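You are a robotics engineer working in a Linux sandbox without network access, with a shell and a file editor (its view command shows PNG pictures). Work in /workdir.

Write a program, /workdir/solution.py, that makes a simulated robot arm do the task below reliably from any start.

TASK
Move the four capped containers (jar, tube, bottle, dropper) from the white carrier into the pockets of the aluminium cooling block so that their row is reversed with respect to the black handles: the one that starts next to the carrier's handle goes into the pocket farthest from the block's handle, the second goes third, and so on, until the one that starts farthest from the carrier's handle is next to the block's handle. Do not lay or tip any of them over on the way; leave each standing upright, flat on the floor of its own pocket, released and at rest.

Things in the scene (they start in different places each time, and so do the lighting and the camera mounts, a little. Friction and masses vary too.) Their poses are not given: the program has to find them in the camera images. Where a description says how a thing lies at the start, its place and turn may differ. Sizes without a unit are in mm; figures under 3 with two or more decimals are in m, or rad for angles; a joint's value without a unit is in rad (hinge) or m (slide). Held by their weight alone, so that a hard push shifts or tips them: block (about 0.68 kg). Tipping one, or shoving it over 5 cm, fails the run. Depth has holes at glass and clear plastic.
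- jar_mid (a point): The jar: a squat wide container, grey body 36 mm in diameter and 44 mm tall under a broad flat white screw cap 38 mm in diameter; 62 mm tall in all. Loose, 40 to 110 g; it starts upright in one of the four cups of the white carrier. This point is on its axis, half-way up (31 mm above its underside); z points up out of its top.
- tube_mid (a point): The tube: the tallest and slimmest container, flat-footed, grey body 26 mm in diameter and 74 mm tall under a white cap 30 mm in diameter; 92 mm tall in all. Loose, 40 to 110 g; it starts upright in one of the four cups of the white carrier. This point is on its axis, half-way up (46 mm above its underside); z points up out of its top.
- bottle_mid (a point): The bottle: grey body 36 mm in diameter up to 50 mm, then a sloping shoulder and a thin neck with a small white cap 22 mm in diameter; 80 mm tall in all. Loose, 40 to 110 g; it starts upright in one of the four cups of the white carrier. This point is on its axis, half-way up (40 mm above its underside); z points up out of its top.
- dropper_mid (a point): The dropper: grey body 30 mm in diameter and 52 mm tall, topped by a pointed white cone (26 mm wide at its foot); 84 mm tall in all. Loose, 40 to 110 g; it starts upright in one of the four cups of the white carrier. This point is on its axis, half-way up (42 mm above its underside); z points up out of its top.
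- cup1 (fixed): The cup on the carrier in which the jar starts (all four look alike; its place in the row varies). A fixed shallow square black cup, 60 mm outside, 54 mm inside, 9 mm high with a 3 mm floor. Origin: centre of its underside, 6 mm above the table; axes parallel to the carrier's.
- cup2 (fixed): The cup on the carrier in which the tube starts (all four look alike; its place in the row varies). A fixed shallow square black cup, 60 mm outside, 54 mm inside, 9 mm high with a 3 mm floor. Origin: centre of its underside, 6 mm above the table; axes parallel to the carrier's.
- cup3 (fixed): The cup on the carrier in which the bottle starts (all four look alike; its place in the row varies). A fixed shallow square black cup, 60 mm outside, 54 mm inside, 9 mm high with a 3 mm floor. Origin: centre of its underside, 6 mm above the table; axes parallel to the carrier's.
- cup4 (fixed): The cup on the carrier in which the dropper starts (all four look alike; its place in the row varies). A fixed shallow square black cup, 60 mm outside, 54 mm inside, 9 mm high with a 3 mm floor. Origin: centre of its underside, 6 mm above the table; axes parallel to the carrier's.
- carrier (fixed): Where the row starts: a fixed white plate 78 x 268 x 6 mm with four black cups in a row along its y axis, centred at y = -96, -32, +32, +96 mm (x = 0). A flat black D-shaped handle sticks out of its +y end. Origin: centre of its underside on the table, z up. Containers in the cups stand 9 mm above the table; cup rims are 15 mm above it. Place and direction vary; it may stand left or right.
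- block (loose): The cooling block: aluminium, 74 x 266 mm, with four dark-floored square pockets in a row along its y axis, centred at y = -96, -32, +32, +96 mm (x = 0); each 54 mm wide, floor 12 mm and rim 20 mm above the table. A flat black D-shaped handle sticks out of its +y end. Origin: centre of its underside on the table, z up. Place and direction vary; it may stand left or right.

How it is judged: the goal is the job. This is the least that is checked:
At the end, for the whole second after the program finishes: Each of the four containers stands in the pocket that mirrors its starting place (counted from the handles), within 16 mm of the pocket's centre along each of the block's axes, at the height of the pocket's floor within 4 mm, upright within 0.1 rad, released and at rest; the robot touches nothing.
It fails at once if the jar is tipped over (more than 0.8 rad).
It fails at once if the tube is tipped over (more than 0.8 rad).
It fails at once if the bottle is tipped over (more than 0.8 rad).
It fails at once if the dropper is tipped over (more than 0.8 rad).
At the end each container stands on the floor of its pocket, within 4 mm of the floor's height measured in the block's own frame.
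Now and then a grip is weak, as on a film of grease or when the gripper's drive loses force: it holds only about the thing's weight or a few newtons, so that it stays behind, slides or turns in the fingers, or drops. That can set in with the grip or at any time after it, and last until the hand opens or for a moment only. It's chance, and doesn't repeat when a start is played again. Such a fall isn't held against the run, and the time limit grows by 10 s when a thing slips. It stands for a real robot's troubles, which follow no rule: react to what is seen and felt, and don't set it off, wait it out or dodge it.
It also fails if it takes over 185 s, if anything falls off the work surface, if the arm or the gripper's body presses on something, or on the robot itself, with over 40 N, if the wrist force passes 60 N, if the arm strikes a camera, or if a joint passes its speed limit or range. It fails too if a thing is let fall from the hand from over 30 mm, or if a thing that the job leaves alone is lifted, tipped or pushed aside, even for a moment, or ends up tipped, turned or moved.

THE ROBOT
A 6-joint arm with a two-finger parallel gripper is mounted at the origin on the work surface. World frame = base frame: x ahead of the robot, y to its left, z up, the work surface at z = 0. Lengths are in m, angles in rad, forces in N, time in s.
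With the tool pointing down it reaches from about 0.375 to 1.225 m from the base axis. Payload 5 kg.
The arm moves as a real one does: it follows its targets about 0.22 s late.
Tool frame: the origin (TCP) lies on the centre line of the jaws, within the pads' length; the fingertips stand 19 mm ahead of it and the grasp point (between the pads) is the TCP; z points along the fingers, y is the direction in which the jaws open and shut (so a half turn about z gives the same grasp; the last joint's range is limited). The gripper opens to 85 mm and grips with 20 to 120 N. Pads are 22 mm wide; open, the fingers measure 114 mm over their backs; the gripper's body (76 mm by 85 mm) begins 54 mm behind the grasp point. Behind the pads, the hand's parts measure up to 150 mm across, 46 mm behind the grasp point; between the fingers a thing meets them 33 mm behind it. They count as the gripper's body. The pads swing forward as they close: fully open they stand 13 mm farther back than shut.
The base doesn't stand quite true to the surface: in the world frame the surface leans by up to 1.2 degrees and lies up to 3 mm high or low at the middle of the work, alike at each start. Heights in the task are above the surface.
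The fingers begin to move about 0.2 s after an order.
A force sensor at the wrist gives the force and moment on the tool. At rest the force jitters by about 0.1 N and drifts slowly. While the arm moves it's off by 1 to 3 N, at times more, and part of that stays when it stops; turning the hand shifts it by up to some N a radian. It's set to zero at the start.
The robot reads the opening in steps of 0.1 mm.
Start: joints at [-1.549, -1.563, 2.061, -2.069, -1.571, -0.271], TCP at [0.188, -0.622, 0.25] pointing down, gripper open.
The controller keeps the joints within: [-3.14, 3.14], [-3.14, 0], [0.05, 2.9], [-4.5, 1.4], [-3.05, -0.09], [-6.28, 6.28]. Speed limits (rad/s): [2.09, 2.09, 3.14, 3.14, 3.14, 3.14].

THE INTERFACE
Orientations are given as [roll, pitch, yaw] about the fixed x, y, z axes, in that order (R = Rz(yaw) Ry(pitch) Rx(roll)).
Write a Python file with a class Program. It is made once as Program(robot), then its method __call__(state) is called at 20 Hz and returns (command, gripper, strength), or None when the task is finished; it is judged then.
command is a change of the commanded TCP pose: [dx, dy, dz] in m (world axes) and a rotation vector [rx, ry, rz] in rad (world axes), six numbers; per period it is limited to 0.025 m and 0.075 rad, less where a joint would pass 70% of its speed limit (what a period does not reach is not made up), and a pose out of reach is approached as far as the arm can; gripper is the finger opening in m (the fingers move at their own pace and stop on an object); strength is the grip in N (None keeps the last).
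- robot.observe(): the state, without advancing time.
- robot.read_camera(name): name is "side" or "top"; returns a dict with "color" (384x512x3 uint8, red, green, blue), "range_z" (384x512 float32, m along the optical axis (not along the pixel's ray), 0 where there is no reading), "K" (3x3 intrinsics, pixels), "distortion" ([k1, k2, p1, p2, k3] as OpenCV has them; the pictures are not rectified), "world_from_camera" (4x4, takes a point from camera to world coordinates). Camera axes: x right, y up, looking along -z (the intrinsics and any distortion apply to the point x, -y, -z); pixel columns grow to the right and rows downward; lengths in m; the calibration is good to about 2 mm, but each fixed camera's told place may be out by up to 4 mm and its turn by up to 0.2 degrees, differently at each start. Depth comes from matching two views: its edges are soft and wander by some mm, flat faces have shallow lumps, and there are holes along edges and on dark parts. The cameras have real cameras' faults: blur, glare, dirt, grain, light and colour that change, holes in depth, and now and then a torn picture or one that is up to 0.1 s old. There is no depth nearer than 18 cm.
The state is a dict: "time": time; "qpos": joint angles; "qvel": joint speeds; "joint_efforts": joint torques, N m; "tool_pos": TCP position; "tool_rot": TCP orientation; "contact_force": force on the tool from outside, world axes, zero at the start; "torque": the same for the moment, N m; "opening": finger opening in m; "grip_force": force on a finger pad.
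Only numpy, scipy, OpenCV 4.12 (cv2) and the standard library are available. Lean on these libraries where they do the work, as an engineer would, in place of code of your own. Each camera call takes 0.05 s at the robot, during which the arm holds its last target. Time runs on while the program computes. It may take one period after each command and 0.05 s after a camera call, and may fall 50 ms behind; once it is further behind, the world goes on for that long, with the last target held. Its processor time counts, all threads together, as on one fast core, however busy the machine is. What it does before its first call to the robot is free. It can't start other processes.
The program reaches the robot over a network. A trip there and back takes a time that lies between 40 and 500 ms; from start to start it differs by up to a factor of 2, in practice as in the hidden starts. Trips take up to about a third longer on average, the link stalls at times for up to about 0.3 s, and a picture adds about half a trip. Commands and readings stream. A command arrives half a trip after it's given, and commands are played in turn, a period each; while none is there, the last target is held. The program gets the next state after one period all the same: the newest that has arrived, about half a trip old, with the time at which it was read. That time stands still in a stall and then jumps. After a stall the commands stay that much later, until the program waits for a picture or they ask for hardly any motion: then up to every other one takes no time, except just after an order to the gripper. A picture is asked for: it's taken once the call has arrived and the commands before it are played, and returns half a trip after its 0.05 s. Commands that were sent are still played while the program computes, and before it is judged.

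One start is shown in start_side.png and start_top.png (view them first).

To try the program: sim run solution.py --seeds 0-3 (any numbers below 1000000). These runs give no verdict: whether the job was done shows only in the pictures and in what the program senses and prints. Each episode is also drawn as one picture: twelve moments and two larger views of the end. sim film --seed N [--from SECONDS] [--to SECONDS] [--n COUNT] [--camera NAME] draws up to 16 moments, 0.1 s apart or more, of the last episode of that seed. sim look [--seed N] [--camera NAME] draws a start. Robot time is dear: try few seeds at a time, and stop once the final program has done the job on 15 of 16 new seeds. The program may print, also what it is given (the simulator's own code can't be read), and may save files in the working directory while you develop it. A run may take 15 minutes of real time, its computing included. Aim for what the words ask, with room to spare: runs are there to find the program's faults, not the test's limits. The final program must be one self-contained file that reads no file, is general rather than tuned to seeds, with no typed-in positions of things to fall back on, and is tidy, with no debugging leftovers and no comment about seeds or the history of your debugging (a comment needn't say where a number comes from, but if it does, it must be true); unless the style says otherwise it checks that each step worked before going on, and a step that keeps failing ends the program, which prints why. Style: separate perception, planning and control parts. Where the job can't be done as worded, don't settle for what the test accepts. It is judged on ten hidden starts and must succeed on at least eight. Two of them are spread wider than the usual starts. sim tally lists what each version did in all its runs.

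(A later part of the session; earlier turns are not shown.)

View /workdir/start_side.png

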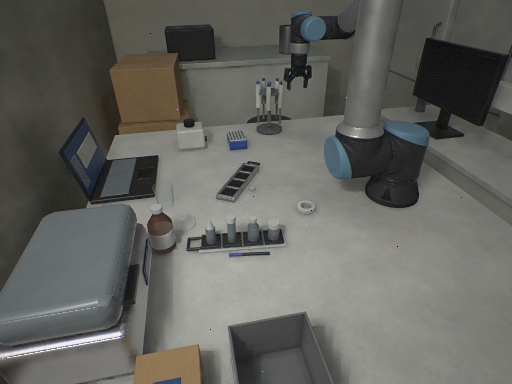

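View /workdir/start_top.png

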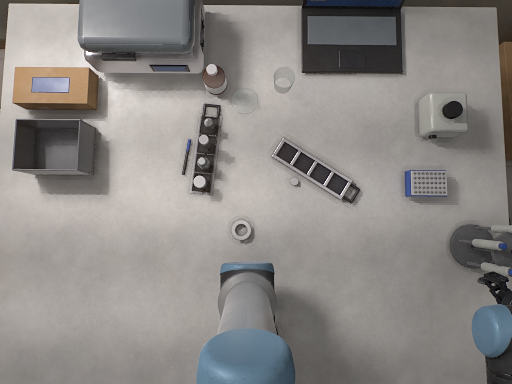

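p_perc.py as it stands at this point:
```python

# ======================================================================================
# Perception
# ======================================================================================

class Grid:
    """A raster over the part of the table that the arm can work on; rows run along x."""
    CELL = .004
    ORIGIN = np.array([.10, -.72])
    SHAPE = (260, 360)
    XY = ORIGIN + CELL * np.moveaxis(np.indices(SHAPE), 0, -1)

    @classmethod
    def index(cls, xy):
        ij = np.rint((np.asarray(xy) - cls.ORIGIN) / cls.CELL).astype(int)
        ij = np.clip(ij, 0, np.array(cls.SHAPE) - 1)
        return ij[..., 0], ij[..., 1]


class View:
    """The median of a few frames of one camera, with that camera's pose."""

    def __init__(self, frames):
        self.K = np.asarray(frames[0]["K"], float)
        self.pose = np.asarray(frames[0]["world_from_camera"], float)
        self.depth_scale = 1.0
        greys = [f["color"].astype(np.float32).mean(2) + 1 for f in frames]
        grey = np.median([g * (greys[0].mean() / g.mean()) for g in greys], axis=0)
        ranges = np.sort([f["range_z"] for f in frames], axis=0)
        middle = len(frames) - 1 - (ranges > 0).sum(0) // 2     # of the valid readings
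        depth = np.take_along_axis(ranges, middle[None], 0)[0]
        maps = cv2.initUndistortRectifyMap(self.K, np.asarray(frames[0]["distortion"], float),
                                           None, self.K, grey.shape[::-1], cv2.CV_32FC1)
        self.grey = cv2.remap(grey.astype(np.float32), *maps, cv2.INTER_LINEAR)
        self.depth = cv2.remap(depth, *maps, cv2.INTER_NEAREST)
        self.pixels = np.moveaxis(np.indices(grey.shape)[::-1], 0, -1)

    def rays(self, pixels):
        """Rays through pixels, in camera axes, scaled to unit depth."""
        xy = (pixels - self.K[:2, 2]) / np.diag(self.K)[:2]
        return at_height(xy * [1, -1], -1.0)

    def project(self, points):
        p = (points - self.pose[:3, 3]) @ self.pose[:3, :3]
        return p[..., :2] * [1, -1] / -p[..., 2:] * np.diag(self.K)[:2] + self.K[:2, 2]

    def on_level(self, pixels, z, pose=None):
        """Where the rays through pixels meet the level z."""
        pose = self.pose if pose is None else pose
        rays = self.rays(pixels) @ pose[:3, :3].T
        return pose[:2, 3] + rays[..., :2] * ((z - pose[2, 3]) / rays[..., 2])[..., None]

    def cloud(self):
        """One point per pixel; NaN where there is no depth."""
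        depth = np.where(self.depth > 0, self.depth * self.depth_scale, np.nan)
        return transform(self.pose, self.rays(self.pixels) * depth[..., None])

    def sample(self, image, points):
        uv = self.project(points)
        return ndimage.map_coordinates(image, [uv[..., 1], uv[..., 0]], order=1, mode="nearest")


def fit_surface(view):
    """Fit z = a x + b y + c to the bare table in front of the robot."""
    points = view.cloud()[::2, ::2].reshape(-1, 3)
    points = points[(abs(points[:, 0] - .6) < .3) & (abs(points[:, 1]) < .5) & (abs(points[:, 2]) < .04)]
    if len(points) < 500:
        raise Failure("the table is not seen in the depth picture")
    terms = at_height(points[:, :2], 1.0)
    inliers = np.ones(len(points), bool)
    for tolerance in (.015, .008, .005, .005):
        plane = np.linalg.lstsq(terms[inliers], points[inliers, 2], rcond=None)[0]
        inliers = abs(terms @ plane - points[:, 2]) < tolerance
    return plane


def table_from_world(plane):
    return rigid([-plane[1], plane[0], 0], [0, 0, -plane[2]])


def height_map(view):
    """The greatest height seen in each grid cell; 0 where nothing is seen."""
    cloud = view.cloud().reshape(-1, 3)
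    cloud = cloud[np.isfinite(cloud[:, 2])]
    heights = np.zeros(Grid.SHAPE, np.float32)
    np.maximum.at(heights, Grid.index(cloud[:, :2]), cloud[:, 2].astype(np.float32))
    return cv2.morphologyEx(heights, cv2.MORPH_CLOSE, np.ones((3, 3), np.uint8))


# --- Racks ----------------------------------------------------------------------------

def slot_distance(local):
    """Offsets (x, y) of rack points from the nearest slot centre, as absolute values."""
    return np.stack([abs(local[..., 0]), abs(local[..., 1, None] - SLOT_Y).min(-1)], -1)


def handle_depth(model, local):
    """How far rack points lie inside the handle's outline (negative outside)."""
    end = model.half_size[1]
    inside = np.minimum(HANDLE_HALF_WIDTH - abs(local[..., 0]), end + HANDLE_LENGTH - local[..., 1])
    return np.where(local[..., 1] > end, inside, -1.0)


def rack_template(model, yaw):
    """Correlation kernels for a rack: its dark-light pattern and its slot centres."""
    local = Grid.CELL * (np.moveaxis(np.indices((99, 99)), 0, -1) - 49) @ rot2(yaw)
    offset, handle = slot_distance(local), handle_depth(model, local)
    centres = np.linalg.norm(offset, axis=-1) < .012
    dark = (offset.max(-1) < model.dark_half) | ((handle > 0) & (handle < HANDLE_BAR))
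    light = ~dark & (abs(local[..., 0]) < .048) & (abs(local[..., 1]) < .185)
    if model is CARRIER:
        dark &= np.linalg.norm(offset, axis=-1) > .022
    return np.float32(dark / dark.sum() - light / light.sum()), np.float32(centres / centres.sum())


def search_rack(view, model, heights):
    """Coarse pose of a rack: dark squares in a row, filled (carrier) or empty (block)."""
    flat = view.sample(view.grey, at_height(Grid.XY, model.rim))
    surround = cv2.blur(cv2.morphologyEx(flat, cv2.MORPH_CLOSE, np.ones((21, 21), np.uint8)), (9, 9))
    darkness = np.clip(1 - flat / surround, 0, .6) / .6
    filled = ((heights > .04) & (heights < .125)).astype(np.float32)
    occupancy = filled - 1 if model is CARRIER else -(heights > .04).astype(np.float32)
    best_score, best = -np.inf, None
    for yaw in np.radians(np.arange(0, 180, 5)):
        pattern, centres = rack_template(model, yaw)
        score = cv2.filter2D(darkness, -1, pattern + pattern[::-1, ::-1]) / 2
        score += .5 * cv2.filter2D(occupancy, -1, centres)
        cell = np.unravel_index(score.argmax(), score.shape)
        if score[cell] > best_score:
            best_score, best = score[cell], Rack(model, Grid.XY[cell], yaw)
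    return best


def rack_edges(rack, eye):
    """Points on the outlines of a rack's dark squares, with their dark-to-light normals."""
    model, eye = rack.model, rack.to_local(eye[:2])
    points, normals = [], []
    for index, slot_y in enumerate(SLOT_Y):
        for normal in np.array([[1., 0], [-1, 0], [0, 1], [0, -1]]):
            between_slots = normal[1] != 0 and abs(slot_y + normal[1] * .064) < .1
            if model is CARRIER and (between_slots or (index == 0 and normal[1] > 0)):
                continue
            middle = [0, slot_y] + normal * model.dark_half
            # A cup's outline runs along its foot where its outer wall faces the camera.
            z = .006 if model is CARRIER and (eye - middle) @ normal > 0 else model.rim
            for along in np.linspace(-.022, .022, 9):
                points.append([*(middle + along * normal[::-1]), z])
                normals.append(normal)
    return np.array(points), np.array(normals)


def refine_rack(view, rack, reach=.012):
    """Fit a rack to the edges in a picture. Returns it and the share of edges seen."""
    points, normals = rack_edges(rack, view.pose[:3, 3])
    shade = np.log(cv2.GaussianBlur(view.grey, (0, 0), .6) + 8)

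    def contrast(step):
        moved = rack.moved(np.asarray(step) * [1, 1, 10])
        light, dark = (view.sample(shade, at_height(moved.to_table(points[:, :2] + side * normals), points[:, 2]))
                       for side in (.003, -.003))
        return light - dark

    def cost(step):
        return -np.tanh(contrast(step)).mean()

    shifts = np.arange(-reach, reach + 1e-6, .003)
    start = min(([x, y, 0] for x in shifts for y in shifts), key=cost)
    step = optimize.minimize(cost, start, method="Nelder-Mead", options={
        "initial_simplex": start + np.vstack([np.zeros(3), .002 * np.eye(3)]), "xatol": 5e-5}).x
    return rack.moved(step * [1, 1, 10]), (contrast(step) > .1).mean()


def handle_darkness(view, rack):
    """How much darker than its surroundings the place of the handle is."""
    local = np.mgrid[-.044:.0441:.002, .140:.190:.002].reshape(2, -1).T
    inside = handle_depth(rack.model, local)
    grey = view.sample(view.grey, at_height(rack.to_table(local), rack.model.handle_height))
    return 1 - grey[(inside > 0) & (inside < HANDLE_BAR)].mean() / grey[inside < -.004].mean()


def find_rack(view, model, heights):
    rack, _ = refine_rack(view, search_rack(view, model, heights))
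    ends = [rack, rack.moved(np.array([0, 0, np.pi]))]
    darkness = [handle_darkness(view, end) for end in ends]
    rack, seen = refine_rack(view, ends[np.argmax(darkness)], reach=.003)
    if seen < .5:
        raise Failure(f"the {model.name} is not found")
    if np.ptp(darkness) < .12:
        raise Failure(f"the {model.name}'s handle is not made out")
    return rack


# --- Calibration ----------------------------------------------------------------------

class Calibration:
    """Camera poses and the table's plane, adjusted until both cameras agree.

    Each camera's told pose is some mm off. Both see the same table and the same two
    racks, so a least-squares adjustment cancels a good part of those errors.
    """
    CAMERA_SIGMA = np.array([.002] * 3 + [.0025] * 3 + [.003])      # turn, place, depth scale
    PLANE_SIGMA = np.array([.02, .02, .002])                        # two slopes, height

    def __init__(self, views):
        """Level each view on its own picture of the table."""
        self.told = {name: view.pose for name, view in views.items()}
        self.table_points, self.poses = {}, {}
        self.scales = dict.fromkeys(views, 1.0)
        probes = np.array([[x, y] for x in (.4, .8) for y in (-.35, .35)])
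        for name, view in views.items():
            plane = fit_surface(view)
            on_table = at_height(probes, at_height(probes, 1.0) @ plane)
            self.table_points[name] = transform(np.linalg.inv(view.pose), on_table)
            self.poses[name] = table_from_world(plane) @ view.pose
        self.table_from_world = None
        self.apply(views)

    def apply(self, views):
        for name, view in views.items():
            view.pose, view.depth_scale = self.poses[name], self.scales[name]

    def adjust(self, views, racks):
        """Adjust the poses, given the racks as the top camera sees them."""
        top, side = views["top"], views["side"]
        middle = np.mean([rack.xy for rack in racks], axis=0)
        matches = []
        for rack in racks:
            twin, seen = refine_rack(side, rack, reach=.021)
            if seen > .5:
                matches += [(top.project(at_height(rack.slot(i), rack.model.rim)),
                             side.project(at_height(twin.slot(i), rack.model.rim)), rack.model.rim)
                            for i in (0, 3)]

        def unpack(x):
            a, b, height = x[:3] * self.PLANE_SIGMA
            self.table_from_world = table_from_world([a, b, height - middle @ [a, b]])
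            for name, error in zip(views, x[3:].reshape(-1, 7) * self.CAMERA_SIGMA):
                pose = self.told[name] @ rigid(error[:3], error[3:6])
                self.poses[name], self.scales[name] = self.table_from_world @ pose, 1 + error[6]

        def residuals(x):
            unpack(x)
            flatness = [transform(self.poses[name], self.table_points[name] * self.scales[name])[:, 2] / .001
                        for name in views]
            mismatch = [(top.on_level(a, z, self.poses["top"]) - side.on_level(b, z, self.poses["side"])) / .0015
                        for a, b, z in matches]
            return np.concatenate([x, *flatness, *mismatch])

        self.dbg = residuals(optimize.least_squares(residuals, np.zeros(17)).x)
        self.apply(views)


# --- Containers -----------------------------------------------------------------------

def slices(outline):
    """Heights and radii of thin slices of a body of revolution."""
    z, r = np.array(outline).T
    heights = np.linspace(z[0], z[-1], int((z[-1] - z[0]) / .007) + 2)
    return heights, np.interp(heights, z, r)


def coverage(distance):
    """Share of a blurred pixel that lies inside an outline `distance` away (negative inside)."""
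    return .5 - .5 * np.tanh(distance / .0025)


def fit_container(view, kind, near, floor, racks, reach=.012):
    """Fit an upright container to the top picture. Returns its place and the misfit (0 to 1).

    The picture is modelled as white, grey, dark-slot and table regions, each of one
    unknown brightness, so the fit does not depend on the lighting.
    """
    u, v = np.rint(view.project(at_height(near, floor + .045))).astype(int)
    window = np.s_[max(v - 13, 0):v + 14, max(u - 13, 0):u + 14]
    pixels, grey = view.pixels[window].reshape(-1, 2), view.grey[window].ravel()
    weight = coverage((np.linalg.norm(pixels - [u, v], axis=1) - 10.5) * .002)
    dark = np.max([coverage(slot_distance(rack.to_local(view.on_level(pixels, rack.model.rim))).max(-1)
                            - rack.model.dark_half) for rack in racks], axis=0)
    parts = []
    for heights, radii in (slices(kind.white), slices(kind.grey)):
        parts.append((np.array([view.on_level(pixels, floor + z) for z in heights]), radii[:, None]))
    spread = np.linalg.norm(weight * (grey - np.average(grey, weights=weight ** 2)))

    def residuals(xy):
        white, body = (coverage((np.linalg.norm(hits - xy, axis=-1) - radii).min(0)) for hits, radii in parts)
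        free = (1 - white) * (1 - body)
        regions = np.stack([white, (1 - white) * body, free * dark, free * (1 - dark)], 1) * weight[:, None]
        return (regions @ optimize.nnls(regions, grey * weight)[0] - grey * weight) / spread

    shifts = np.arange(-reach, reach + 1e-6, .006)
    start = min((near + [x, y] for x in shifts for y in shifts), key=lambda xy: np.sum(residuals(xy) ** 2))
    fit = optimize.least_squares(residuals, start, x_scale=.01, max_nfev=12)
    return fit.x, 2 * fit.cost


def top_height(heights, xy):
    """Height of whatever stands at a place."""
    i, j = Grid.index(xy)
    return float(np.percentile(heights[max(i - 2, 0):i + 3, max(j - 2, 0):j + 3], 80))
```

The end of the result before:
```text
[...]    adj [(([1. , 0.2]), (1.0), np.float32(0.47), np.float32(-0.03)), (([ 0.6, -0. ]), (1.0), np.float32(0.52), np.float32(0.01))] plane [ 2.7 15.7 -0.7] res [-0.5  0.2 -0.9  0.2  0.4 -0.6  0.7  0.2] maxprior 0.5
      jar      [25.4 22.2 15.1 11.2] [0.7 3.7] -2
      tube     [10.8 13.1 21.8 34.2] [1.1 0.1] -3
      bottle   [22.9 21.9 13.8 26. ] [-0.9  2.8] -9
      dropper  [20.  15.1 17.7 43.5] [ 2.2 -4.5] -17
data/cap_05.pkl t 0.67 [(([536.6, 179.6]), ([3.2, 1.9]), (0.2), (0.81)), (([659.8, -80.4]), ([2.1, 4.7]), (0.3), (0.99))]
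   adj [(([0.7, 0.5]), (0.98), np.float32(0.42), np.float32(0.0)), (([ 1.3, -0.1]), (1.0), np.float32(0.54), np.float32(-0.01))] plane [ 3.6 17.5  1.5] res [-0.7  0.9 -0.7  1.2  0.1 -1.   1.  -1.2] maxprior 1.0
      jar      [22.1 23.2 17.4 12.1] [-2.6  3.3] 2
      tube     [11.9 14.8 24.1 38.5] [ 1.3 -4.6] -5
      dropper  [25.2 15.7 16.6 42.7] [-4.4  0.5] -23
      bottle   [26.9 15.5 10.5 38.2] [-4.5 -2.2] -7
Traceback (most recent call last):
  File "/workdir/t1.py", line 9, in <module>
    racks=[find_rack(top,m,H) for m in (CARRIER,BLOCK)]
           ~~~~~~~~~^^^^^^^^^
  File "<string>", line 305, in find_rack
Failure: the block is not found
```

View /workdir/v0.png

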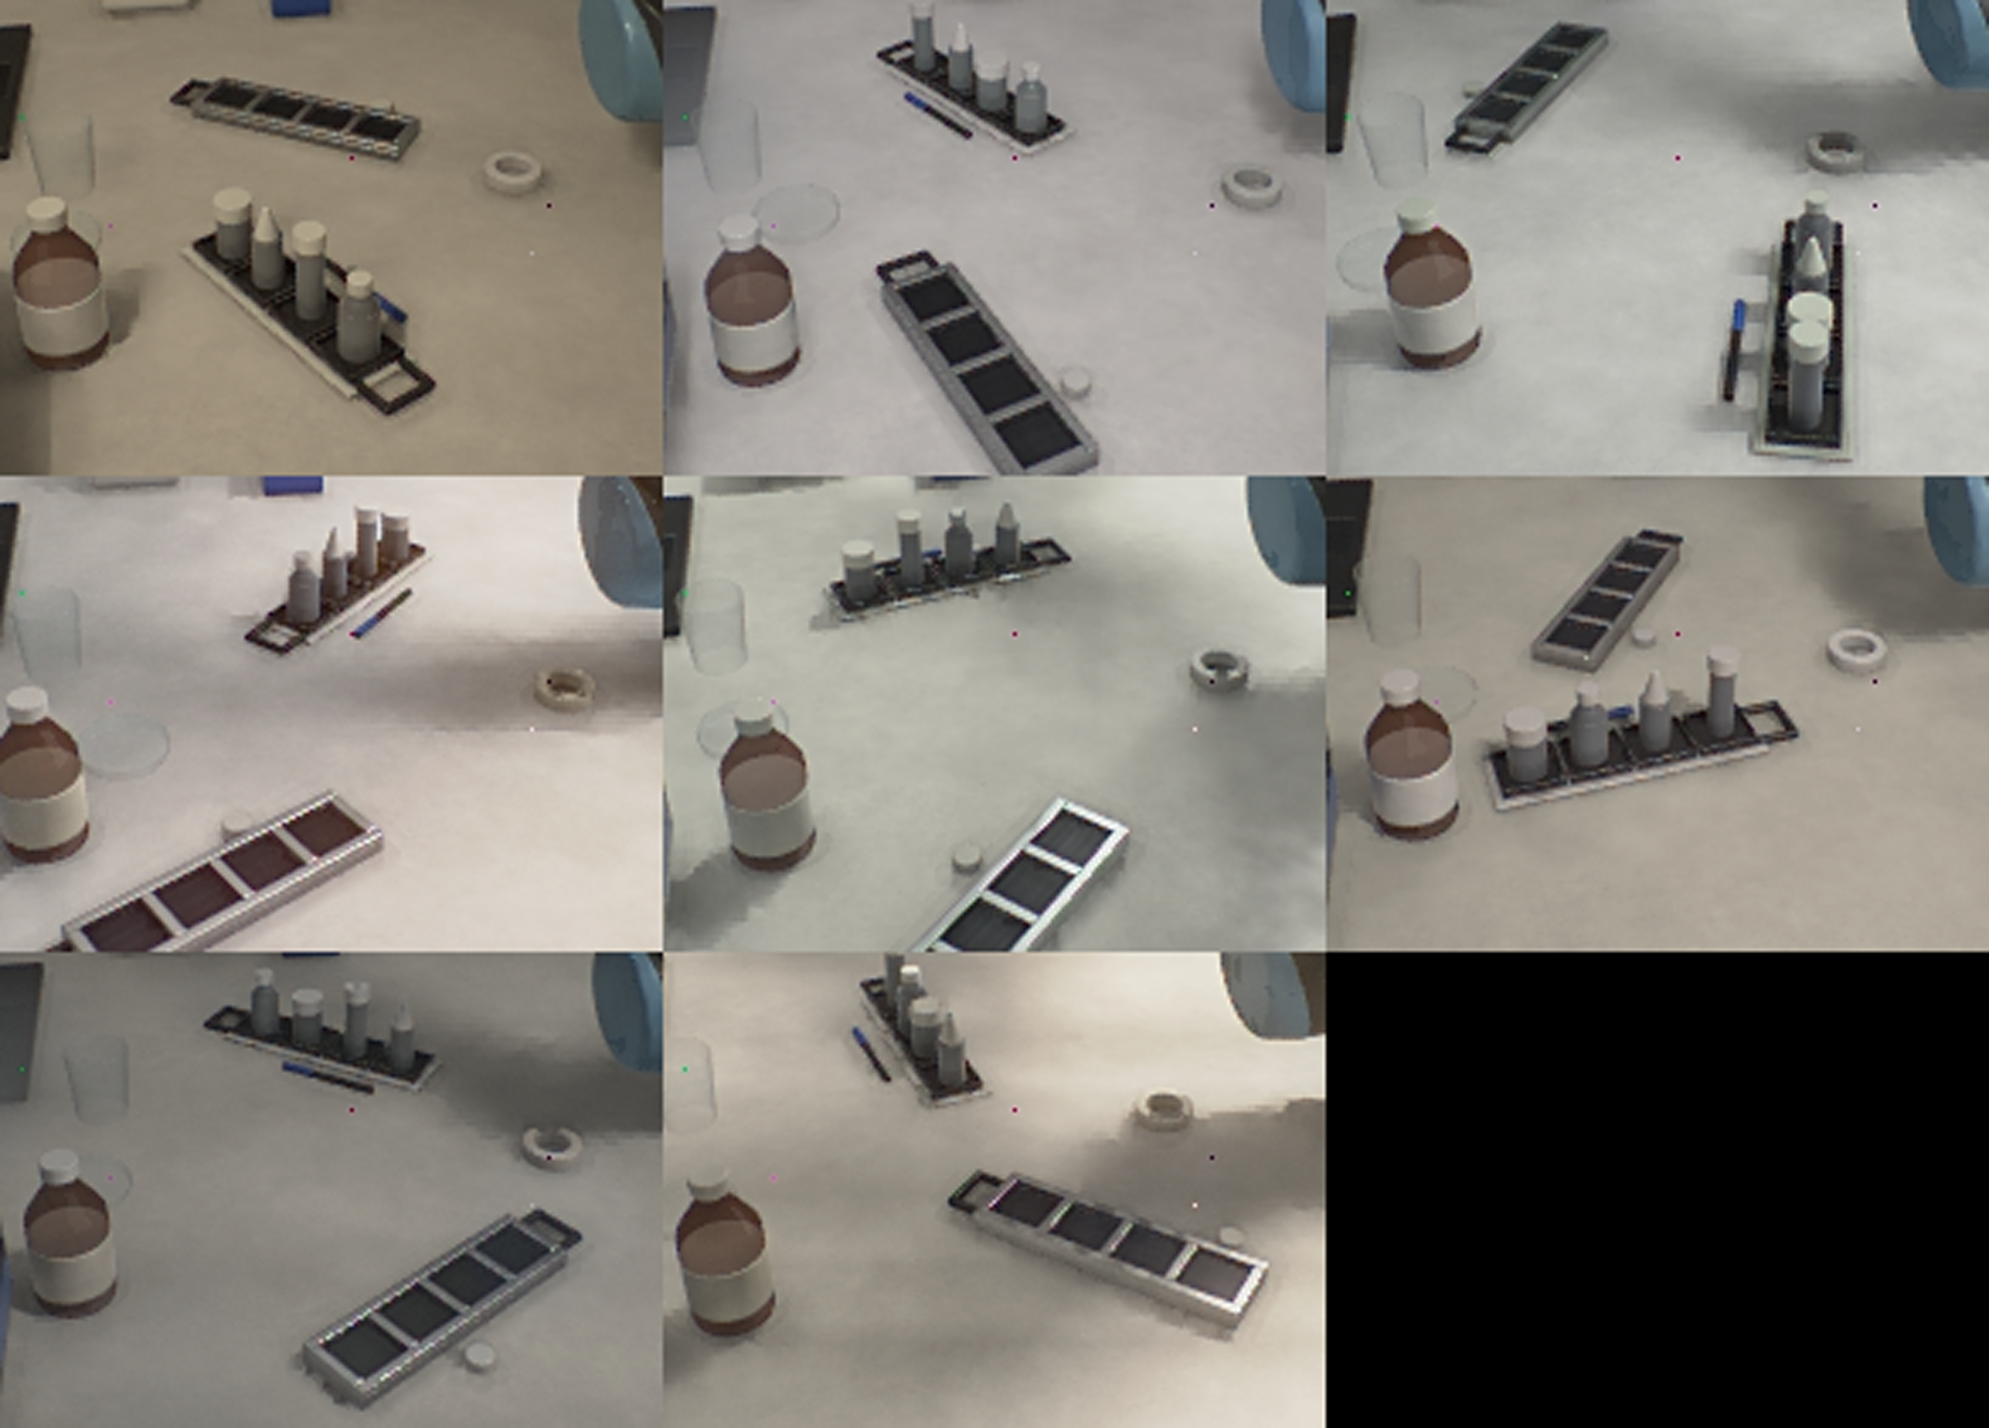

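```bash
cd /workdir; python3 - <<'E'
s=open('p_perc.py').read()
a=s.index('def search_rack'); b=s.index('def rack_edges')
s=s[:a]+'''def search_rack(view, model, heights):
    """The likeliest coarse poses of a rack: dark squares in a row, filled (carrier) or empty (block)."""
    flat = view.sample(view.grey, at_height(Grid.XY, model.rim))
    surround = cv2.blur(cv2.morphologyEx(flat, cv2.MORPH_CLOSE, np.ones((21, 21), np.uint8)), (9, 9))
    darkness = np.clip(1 - flat / surround, 0, .6) / .6
    low, high = (.04, .125) if model is CARRIER else (.006, .03)
    right_height = ((heights > low) & (heights < high)).astype(np.float32)
    yaws = np.radians(np.arange(0, 180, 5))
    scores = []
    for yaw in yaws:
        pattern, centres = rack_template(model, yaw)
        scores.append(cv2.filter2D(darkness, -1, pattern) + .4 * cv2.filter2D(right_height, -1, centres))
    score, best_yaw = np.max(scores, axis=0), yaws[np.argmax(scores, axis=0)]
    candidates = []
    for _ in range(4):
        cell = np.unravel_index(score.argmax(), score.shape)
        candidates.append(Rack(model, Grid.XY[cell], best_yaw[cell]))
        score[np.linalg.norm(Grid.XY - Grid.XY[cell], axis=-1) < .04] = -np.inf
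    return candidates


'''+s[b:]
a=s.index('def rack_template'); b=s.index('def search_rack')
s=s[:a]+'''def rack_template(model, yaw):
    """Correlation kernels for a rack: its dark-light pattern and its slot centres."""
    local = Grid.CELL * (np.moveaxis(np.indices((75, 75)), 0, -1) - 37) @ rot2(yaw)
    offset = slot_distance(local)
    centres = np.linalg.norm(offset, axis=-1) < .012
    dark = offset.max(-1) < model.dark_half
    light = ~dark & (abs(local[..., 0]) < .044) & (abs(local[..., 1]) < model.half_size[1])
    if model is CARRIER:
        dark &= np.linalg.norm(offset, axis=-1) > .022
    return np.float32(dark / dark.sum() - light / light.sum()), np.float32(centres / centres.sum())


'''+s[b:]
s=s.replace('''    rack, _ = refine_rack(view, search_rack(view, model, heights))
''','''    fits = [refine_rack(view, rack, reach=.006) for rack in search_rack(view, model, heights)]
    print([round(f[1],2) for f in fits])
    rack, _ = max(fits, key=lambda fit: fit[1])
''')
open('p_perc.py','w').write(s)
E
python3 t1.py | sed 's/np.float64//g;s/array//g;s/np.float32//g'
```

View /workdir/v0.png

```text
[(0.98), (1.0), (0.83), (0.22)]
[(1.0), (0.86), (0.81), (0.72)]
data/cap_00.pkl t 1.0 [(([ 479.6, -160.2]), ([-6.5, 11.8]), (0.2), (0.74)), (([465.3, 266.2]), ([-2.6,  4.8]), (-0.1), (1.0))]
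   adj [(([-3. , -0.3]), (1.0), (0.25), (0.01)), (([-2.3,  1.4]), (1.0), (0.34), (0.01))] plane [ 2.  17.4  2.3] res [ 2.1 -2.9  0.7 -1.9 -1.   2.5 -1.5  2.2] maxprior 2.3
      bottle   [55.7 53.1 49.2 72.7] [  0.1 -20.4] -5
      jar      [ 9.8 11.7 19.3 14.6] [  0.5 -29.2] 23
      dropper  [47.5 39.8 41.2 55.3] [ -4.  -18.6] -20
      tube     [25.3 28.6 32.7 31.8] [-8.6 11.7] -85
[(0.9), (0.88), (0.14), (0.32)]
[(1.0), (0.88), (0.8), (0.53)]
data/cap_01.pkl t 0.95 [(([590.4, 130.3]), ([-0.8,  4.6]), (-0.3), (0.79)), (([ 536.1, -203.3]), ([1.2, 6.2]), (-0.2), (0.99))]
   adj [(([-0.1,  1.4]), (0.9), (0.39), (0.01)), (([-0.2,  0.6]), (1.0), (0.44), (0.01))] plane [ 5.3 13.2  1.8] res [ 0.4  0.2  1.3  0.8 -0.6 -0.2 -1.  -1. ] maxprior 1.1
      bottle   [39.8 17.9 15.6 51.3] [-0.9  0.6] -6
      tube     [ 8.  12.6 19.9 24.1] [ 0.8 -3.9] -2
      dropper  [25.9 21.  22.7 35.6] [ 3.1 -2.9] -21
      jar      [20.6 16.6 10.1  5.1] [0.8 1.3] 0
[(0.94), (0.26), (0.35), (0.57)]
[(1.0), (0.93), (0.81), (0.35)]
data/cap_02.pkl t 0.93 [(([ 553.9, -225.6]), ([-0.3, -0.4]), (0.1), (0.86)), (([608. , 246.4]), ([ 0.1, -0.5]), (0.4), (1.0))]
   adj [(([-0.1, -0.1]), (1.0), (0.51), (0.02)), (([-0.1, -0.2]), (1.0), (0.6), (-0.01))] plane [ 7.3 15.8 -0.6] res [ 0.1 -0.3  0.2 -0.1 -0.8 -0.   0.5  0.5] maxprior 0.6
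      tube     [ 9.9 17.  23.1 25.8] [-3.   2.9] -1
      dropper  [22.6 14.7 18.7 40.1] [ 1.8 -2.6] -21
      jar      [22.1 20.5 11.4  6.9] [-1.   0.3] 0
      bottle   [21.1 23.2 11.3 21. ] [ 0.4 -2.5] -6
[(0.94), (0.44), (0.89), (0.44)]
[(1.0), (0.88), (0.31), (0.31)]
data/cap_03.pkl t 0.93 [(([450. , 249.5]), ([ 3.6, -4.5]), (-0.1), (1.0)), (([ 642.7, -267.3]), ([ 4.6, -4.7]), (0.4), (0.97))]
   adj [(([ 1.9, -2.3]), (0.94), (0.39), (0.0)), (([ 2.3, -3.2]), (1.0), (0.41), (0.01))] plane [ 2.4 17.3  0.9] res [ 0.2 -0.1 -0.2  0.4  0.4 -0.2 -0.6  0.2] maxprior 0.7
      bottle   [29.2 23.  15.  34.2] [2.4 0.8] -4
      dropper  [31.8 22.7 22.5 50.3] [ 1.7 -5.2] -20
      jar      [20.3 18.5 17.1  8.2] [ 1.  -3.7] 4
      tube     [ 6.  11.6 15.1 11. ] [ 1.2 -7.7] -1
[(0.9), (0.46), (0.49), (0.84)]
[(1.0), (0.91), (0.25), (0.3)]
data/cap_04.pkl t 0.91 [(([ 538.2, -125.9]), ([ 3.2, -1.4]), (-0.0), (0.85)), (([437.9, 256.2]), ([ 1.2, -0.9]), (0.4), (1.0))]
   adj [(([1. , 0.2]), (1.0), (0.47), (-0.03)), (([ 0.6, -0. ]), (1.0), (0.51), (0.01))] plane [ 2.7 15.7 -0.7] res [-0.4  0.2 -0.9  0.2  0.4 -0.5  0.8  0.3] maxprior 0.5
      jar      [25.4 22.2 15.1 11.2] [0.7 3.7] -2
      tube     [10.8 13.2 21.8 34.2] [1.  0.1] -3
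      bottle   [22.9 21.9 13.8 26. ] [-1.   2.8] -9
      dropper  [20.  15.1 17.7 43.5] [ 2.2 -4.6] -17
[(0.91), (0.44), (0.17), (0.44)]
[(1.0), (0.91), (0.75), (0.3)]
data/cap_05.pkl t 0.94 [(([536.6, 179.6]), ([3.2, 1.9]), (0.2), (0.81)), (([659.8, -80.4]), ([2.1, 4.7]), (0.3), (0.99))]
   adj [(([0.7, 0.5]), (0.98), (0.42), (0.0)), (([ 1.3, -0.1]), (1.0), (0.54), (-0.01))] plane [ 3.6 17.5  1.5] res [-0.7  0.9 -0.7  1.2  0.1 -1.   1.  -1.2] maxprior 1.0
      jar      [22.1 23.2 17.4 12.1] [-2.6  3.3] 2
      tube     [11.9 14.8 24.1 38.5] [ 1.3 -4.6] -5
      dropper  [25.2 15.7 16.6 42.7] [-4.4  0.5] -23
      bottle   [26.9 15.5 10.5 38.2] [-4.5 -2.2] -7
[(0.95), (0.54), (0.96), (0.21)]
[(1.0), (0.91), (0.3), (0.26)]
data/cap_06.pkl t 0.93 [(([ 499.4, -205.7]), ([2. , 6.2]), (0.3), (0.89)), (([655. , 250.9]), ([1.9, 5.7]), (-0.6), (1.0))]
   adj [(([1.1, 2.1]), (0.96), (0.54), (0.0)), (([1.3, 2.7]), (1.0), (0.57), (0.02))] plane [ 6.2 14.   1. ] res [-0.3  0.1  0.2 -0.4 -0.6  0.7  0.6 -0.8] maxprior 0.8
      tube     [13.7 16.1 23.1 34. ] [ -0.  -17.3] -4
      dropper  [29.8 21.9 20.9 39.6] [ -0.9 -17.1] -20
      bottle   [26.9 23.3 17.5 29.4] [ -0.  -19.3] -8
      jar      [25.5 25.  24.6 26.5] [ 7.1 -2.6] -67
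[(0.81), (0.75), (0.67), (0.42)]
[(1.0), (0.95), (0.33), (0.62)]
data/cap_07.pkl t 0.92 [(([472.3, 321.9]), ([ 2.5, -0.2]), (-0.2), (0.77)), (([ 481.2, -307.2]), ([ 3.3, -2.2]), (0.4), (0.96))]
   adj [(([1.1, 0.1]), (0.83), (0.44), (0.05)), (([ 1.3, -0.3]), (1.0), (0.59), (0.0))] plane [ 5.4 15.6  0.1] res [ 0.1  0.1 -0.2 -0.6 -0.6  0.9  0.2 -0.3] maxprior 0.4
      bottle   [36.9 27.2 21.4 44.8] [ 0.9 -2. ] -6
      jar      [22.  21.7 12.5  8.3] [-2.7  3.3] 2
      dropper  [21.8 14.3 17.6 34.1] [ 2.8 -2.3] -20
      tube     [ 5.  11.3 16.3 13.7] [-3.5 -2.5] 0
[(0.8), (0.79), (0.22), (0.43)]
[(1.0), (0.91), (0.81), (0.31)]
data/cap_08.pkl t 0.91 [(([ 576.1, -235.2]), ([-4.3, -6.6]), (0.3), (0.7)), (([592.5, 313.5]), ([-2. , -1.9]), (0.0), (1.0))]
   adj [(([-0.7, -2.5]), (0.8), (0.55), (0.06)), (([-0.6, -0.5]), (1.0), (0.58), (0.01))] plane [ 3.2 14.8  1.2] res [-0.1  1.2  1.3  0.1  0.  -0.3 -1.1 -0.8] maxprior 1.3
      dropper  [24.9 17.5 20.8 38.9] [ 3.6 -0.9] -17
      bottle   [31.1 23.3 12.9 37. ] [-4.1  1.4] -12
      tube     [ 7.9 13.4 19.6 21.8] [0.2 1.3] 0
      jar      [24.1 22.5 13.7  6.4] [-1.7  0.8] 2
[(0.94), (0.96), (0.2), (0.7)]
[(1.0), (0.91), (0.33), (0.29)]
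data/cap_09.pkl t 0.9 [(([564.9, 113. ]), ([2.8, 1.4]), (-0.2), (0.84)), (([ 590.2, -154.4]), ([-1.2,  0. ]), (0.4), (1.0))]
   adj [(([0.8, 0.7]), (1.0), (0.35), (0.0)), (([0.7, 0.5]), (1.0), (0.52), (0.01))] plane [ 3.6 16.2 -1. ] res [-1.6 -0.3 -2.  -0.2  0.8  0.4  2.5 -0.1] maxprior 0.9
      bottle   [52.6 34.4 29.6 44.9] [  1.4 -14.9] -10
      dropper  [61.2 36.7 37.3 51. ] [  1.5 -18.1] -16
      tube     [25.  26.7 34.7 42.1] [  0.6 -20.2] 3
      jar      [37.8 39.4 35.2 34. ] [ 5.  -7.5] -66
[(0.94), (0.85), (0.81), (0.19)]
[(1.0), (0.89), (0.75), (0.29)]
data/cap_10.pkl t 0.91 [(([ 514.7, -241.7]), ([-0.2,  2.2]), (0.1), (0.75)), (([488.7, 232.4]), ([-2. ,  4.5]), (0.4), (1.0))]
   adj [(([-0.5,  2.4]), (1.0), (0.53), (-0.0)), (([-1.1,  2.5]), (1.0), (0.49), (0.02))] plane [ 3.  18.  -0.8] res [-0.5  0.6 -0.5  0.8  0.3 -0.7  0.9 -1.3] maxprior 0.7
      bottle   [34.  26.  18.8 37.9] [-2.4 -3.7] -9
      jar      [24.5 20.4 16.9  9.8] [-1.9 -0. ] 3
      tube     [ 9.2 12.2 20.8 31.2] [-2.6 -3.5] -6
      dropper  [24.1 15.3 16.2 46.7] [-1.6 -2.3] -19
[(0.85), (0.22), (0.67), (0.98)]
[(1.0), (0.9), (0.75), (0.25)]
data/cap_11.pkl t 0.88 [(([ 566.4, -257.3]), ([ 4.4, 15.5]), (-0.5), (0.74)), (([436.8, 189.7]), ([9.2, 4.6]), (0.1), (1.0))]
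   adj [(([2.5, 0.6]), (0.98), (0.34), (0.0)), (([3.2, 0.4]), (1.0), (0.38), (0.0))] plane [ 2.  16.   2.3] res [ 0.8 -4.1  1.9 -1.4 -2.5  3.4 -0.9  2.3] maxprior 2.8
      dropper  [18.4 18.5 35.5 14. ] [  6.3 -28.8] -20
      bottle   [72.2 78.4 74.  76.4] [-14.1  -1.5] -76
      tube     [26.8 78.3 35.9 28.3] [ -0.5 -23. ] -5
      jar      [48.3 50.4 44.4 43.8] [-2.9 18.1] -12
0.28882147099999855
carrier along [ 91.  92.  93.  94.  96.  98.  99.  98.  96.  96.  96.  95.  91.  85.  79.  67.  56.  52.  52.  55.  67.  82.  91.  97. 100. 102. 103. 104. 105. 106. 107. 108. 109. 109. 109.]
across [109. 108. 108. 108. 108. 107. 106. 104. 102. 100. 100. 100.  99.  94.  88.  72.  49.  42.  48.  52.  58.  69.  76.  80.  84.  86.  86.  86.  87.  87.  88.  88.  87.  86.  86.  86.  83.  75.  67.
  58.  44.  37.  38.  40.  47.  65.  80.  88.  93.  96.  97.  97.  98. 101. 103. 105. 106. 106. 107. 107.]
block along [93. 82. 71. 65. 64. 66. 68. 69. 70. 71. 72. 76. 79. 76. 70. 59. 43. 38. 38. 35. 45. 62. 72. 79. 84. 86. 88. 91. 93. 95. 97. 98. 98. 98. 99.]
across [99. 99. 99. 99. 99. 99. 97. 95. 93. 92. 90. 87. 85. 80. 75. 64. 46. 36. 36. 35. 39. 52. 62. 67. 71. 72. 73. 73. 74. 75. 75. 74. 73. 72. 71. 71. 70. 67. 63. 55. 40. 33. 35. 35. 44. 63. 73. 80. 86.
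 88. 89. 90. 92. 94. 97. 98. 98. 98. 98. 99.]
```

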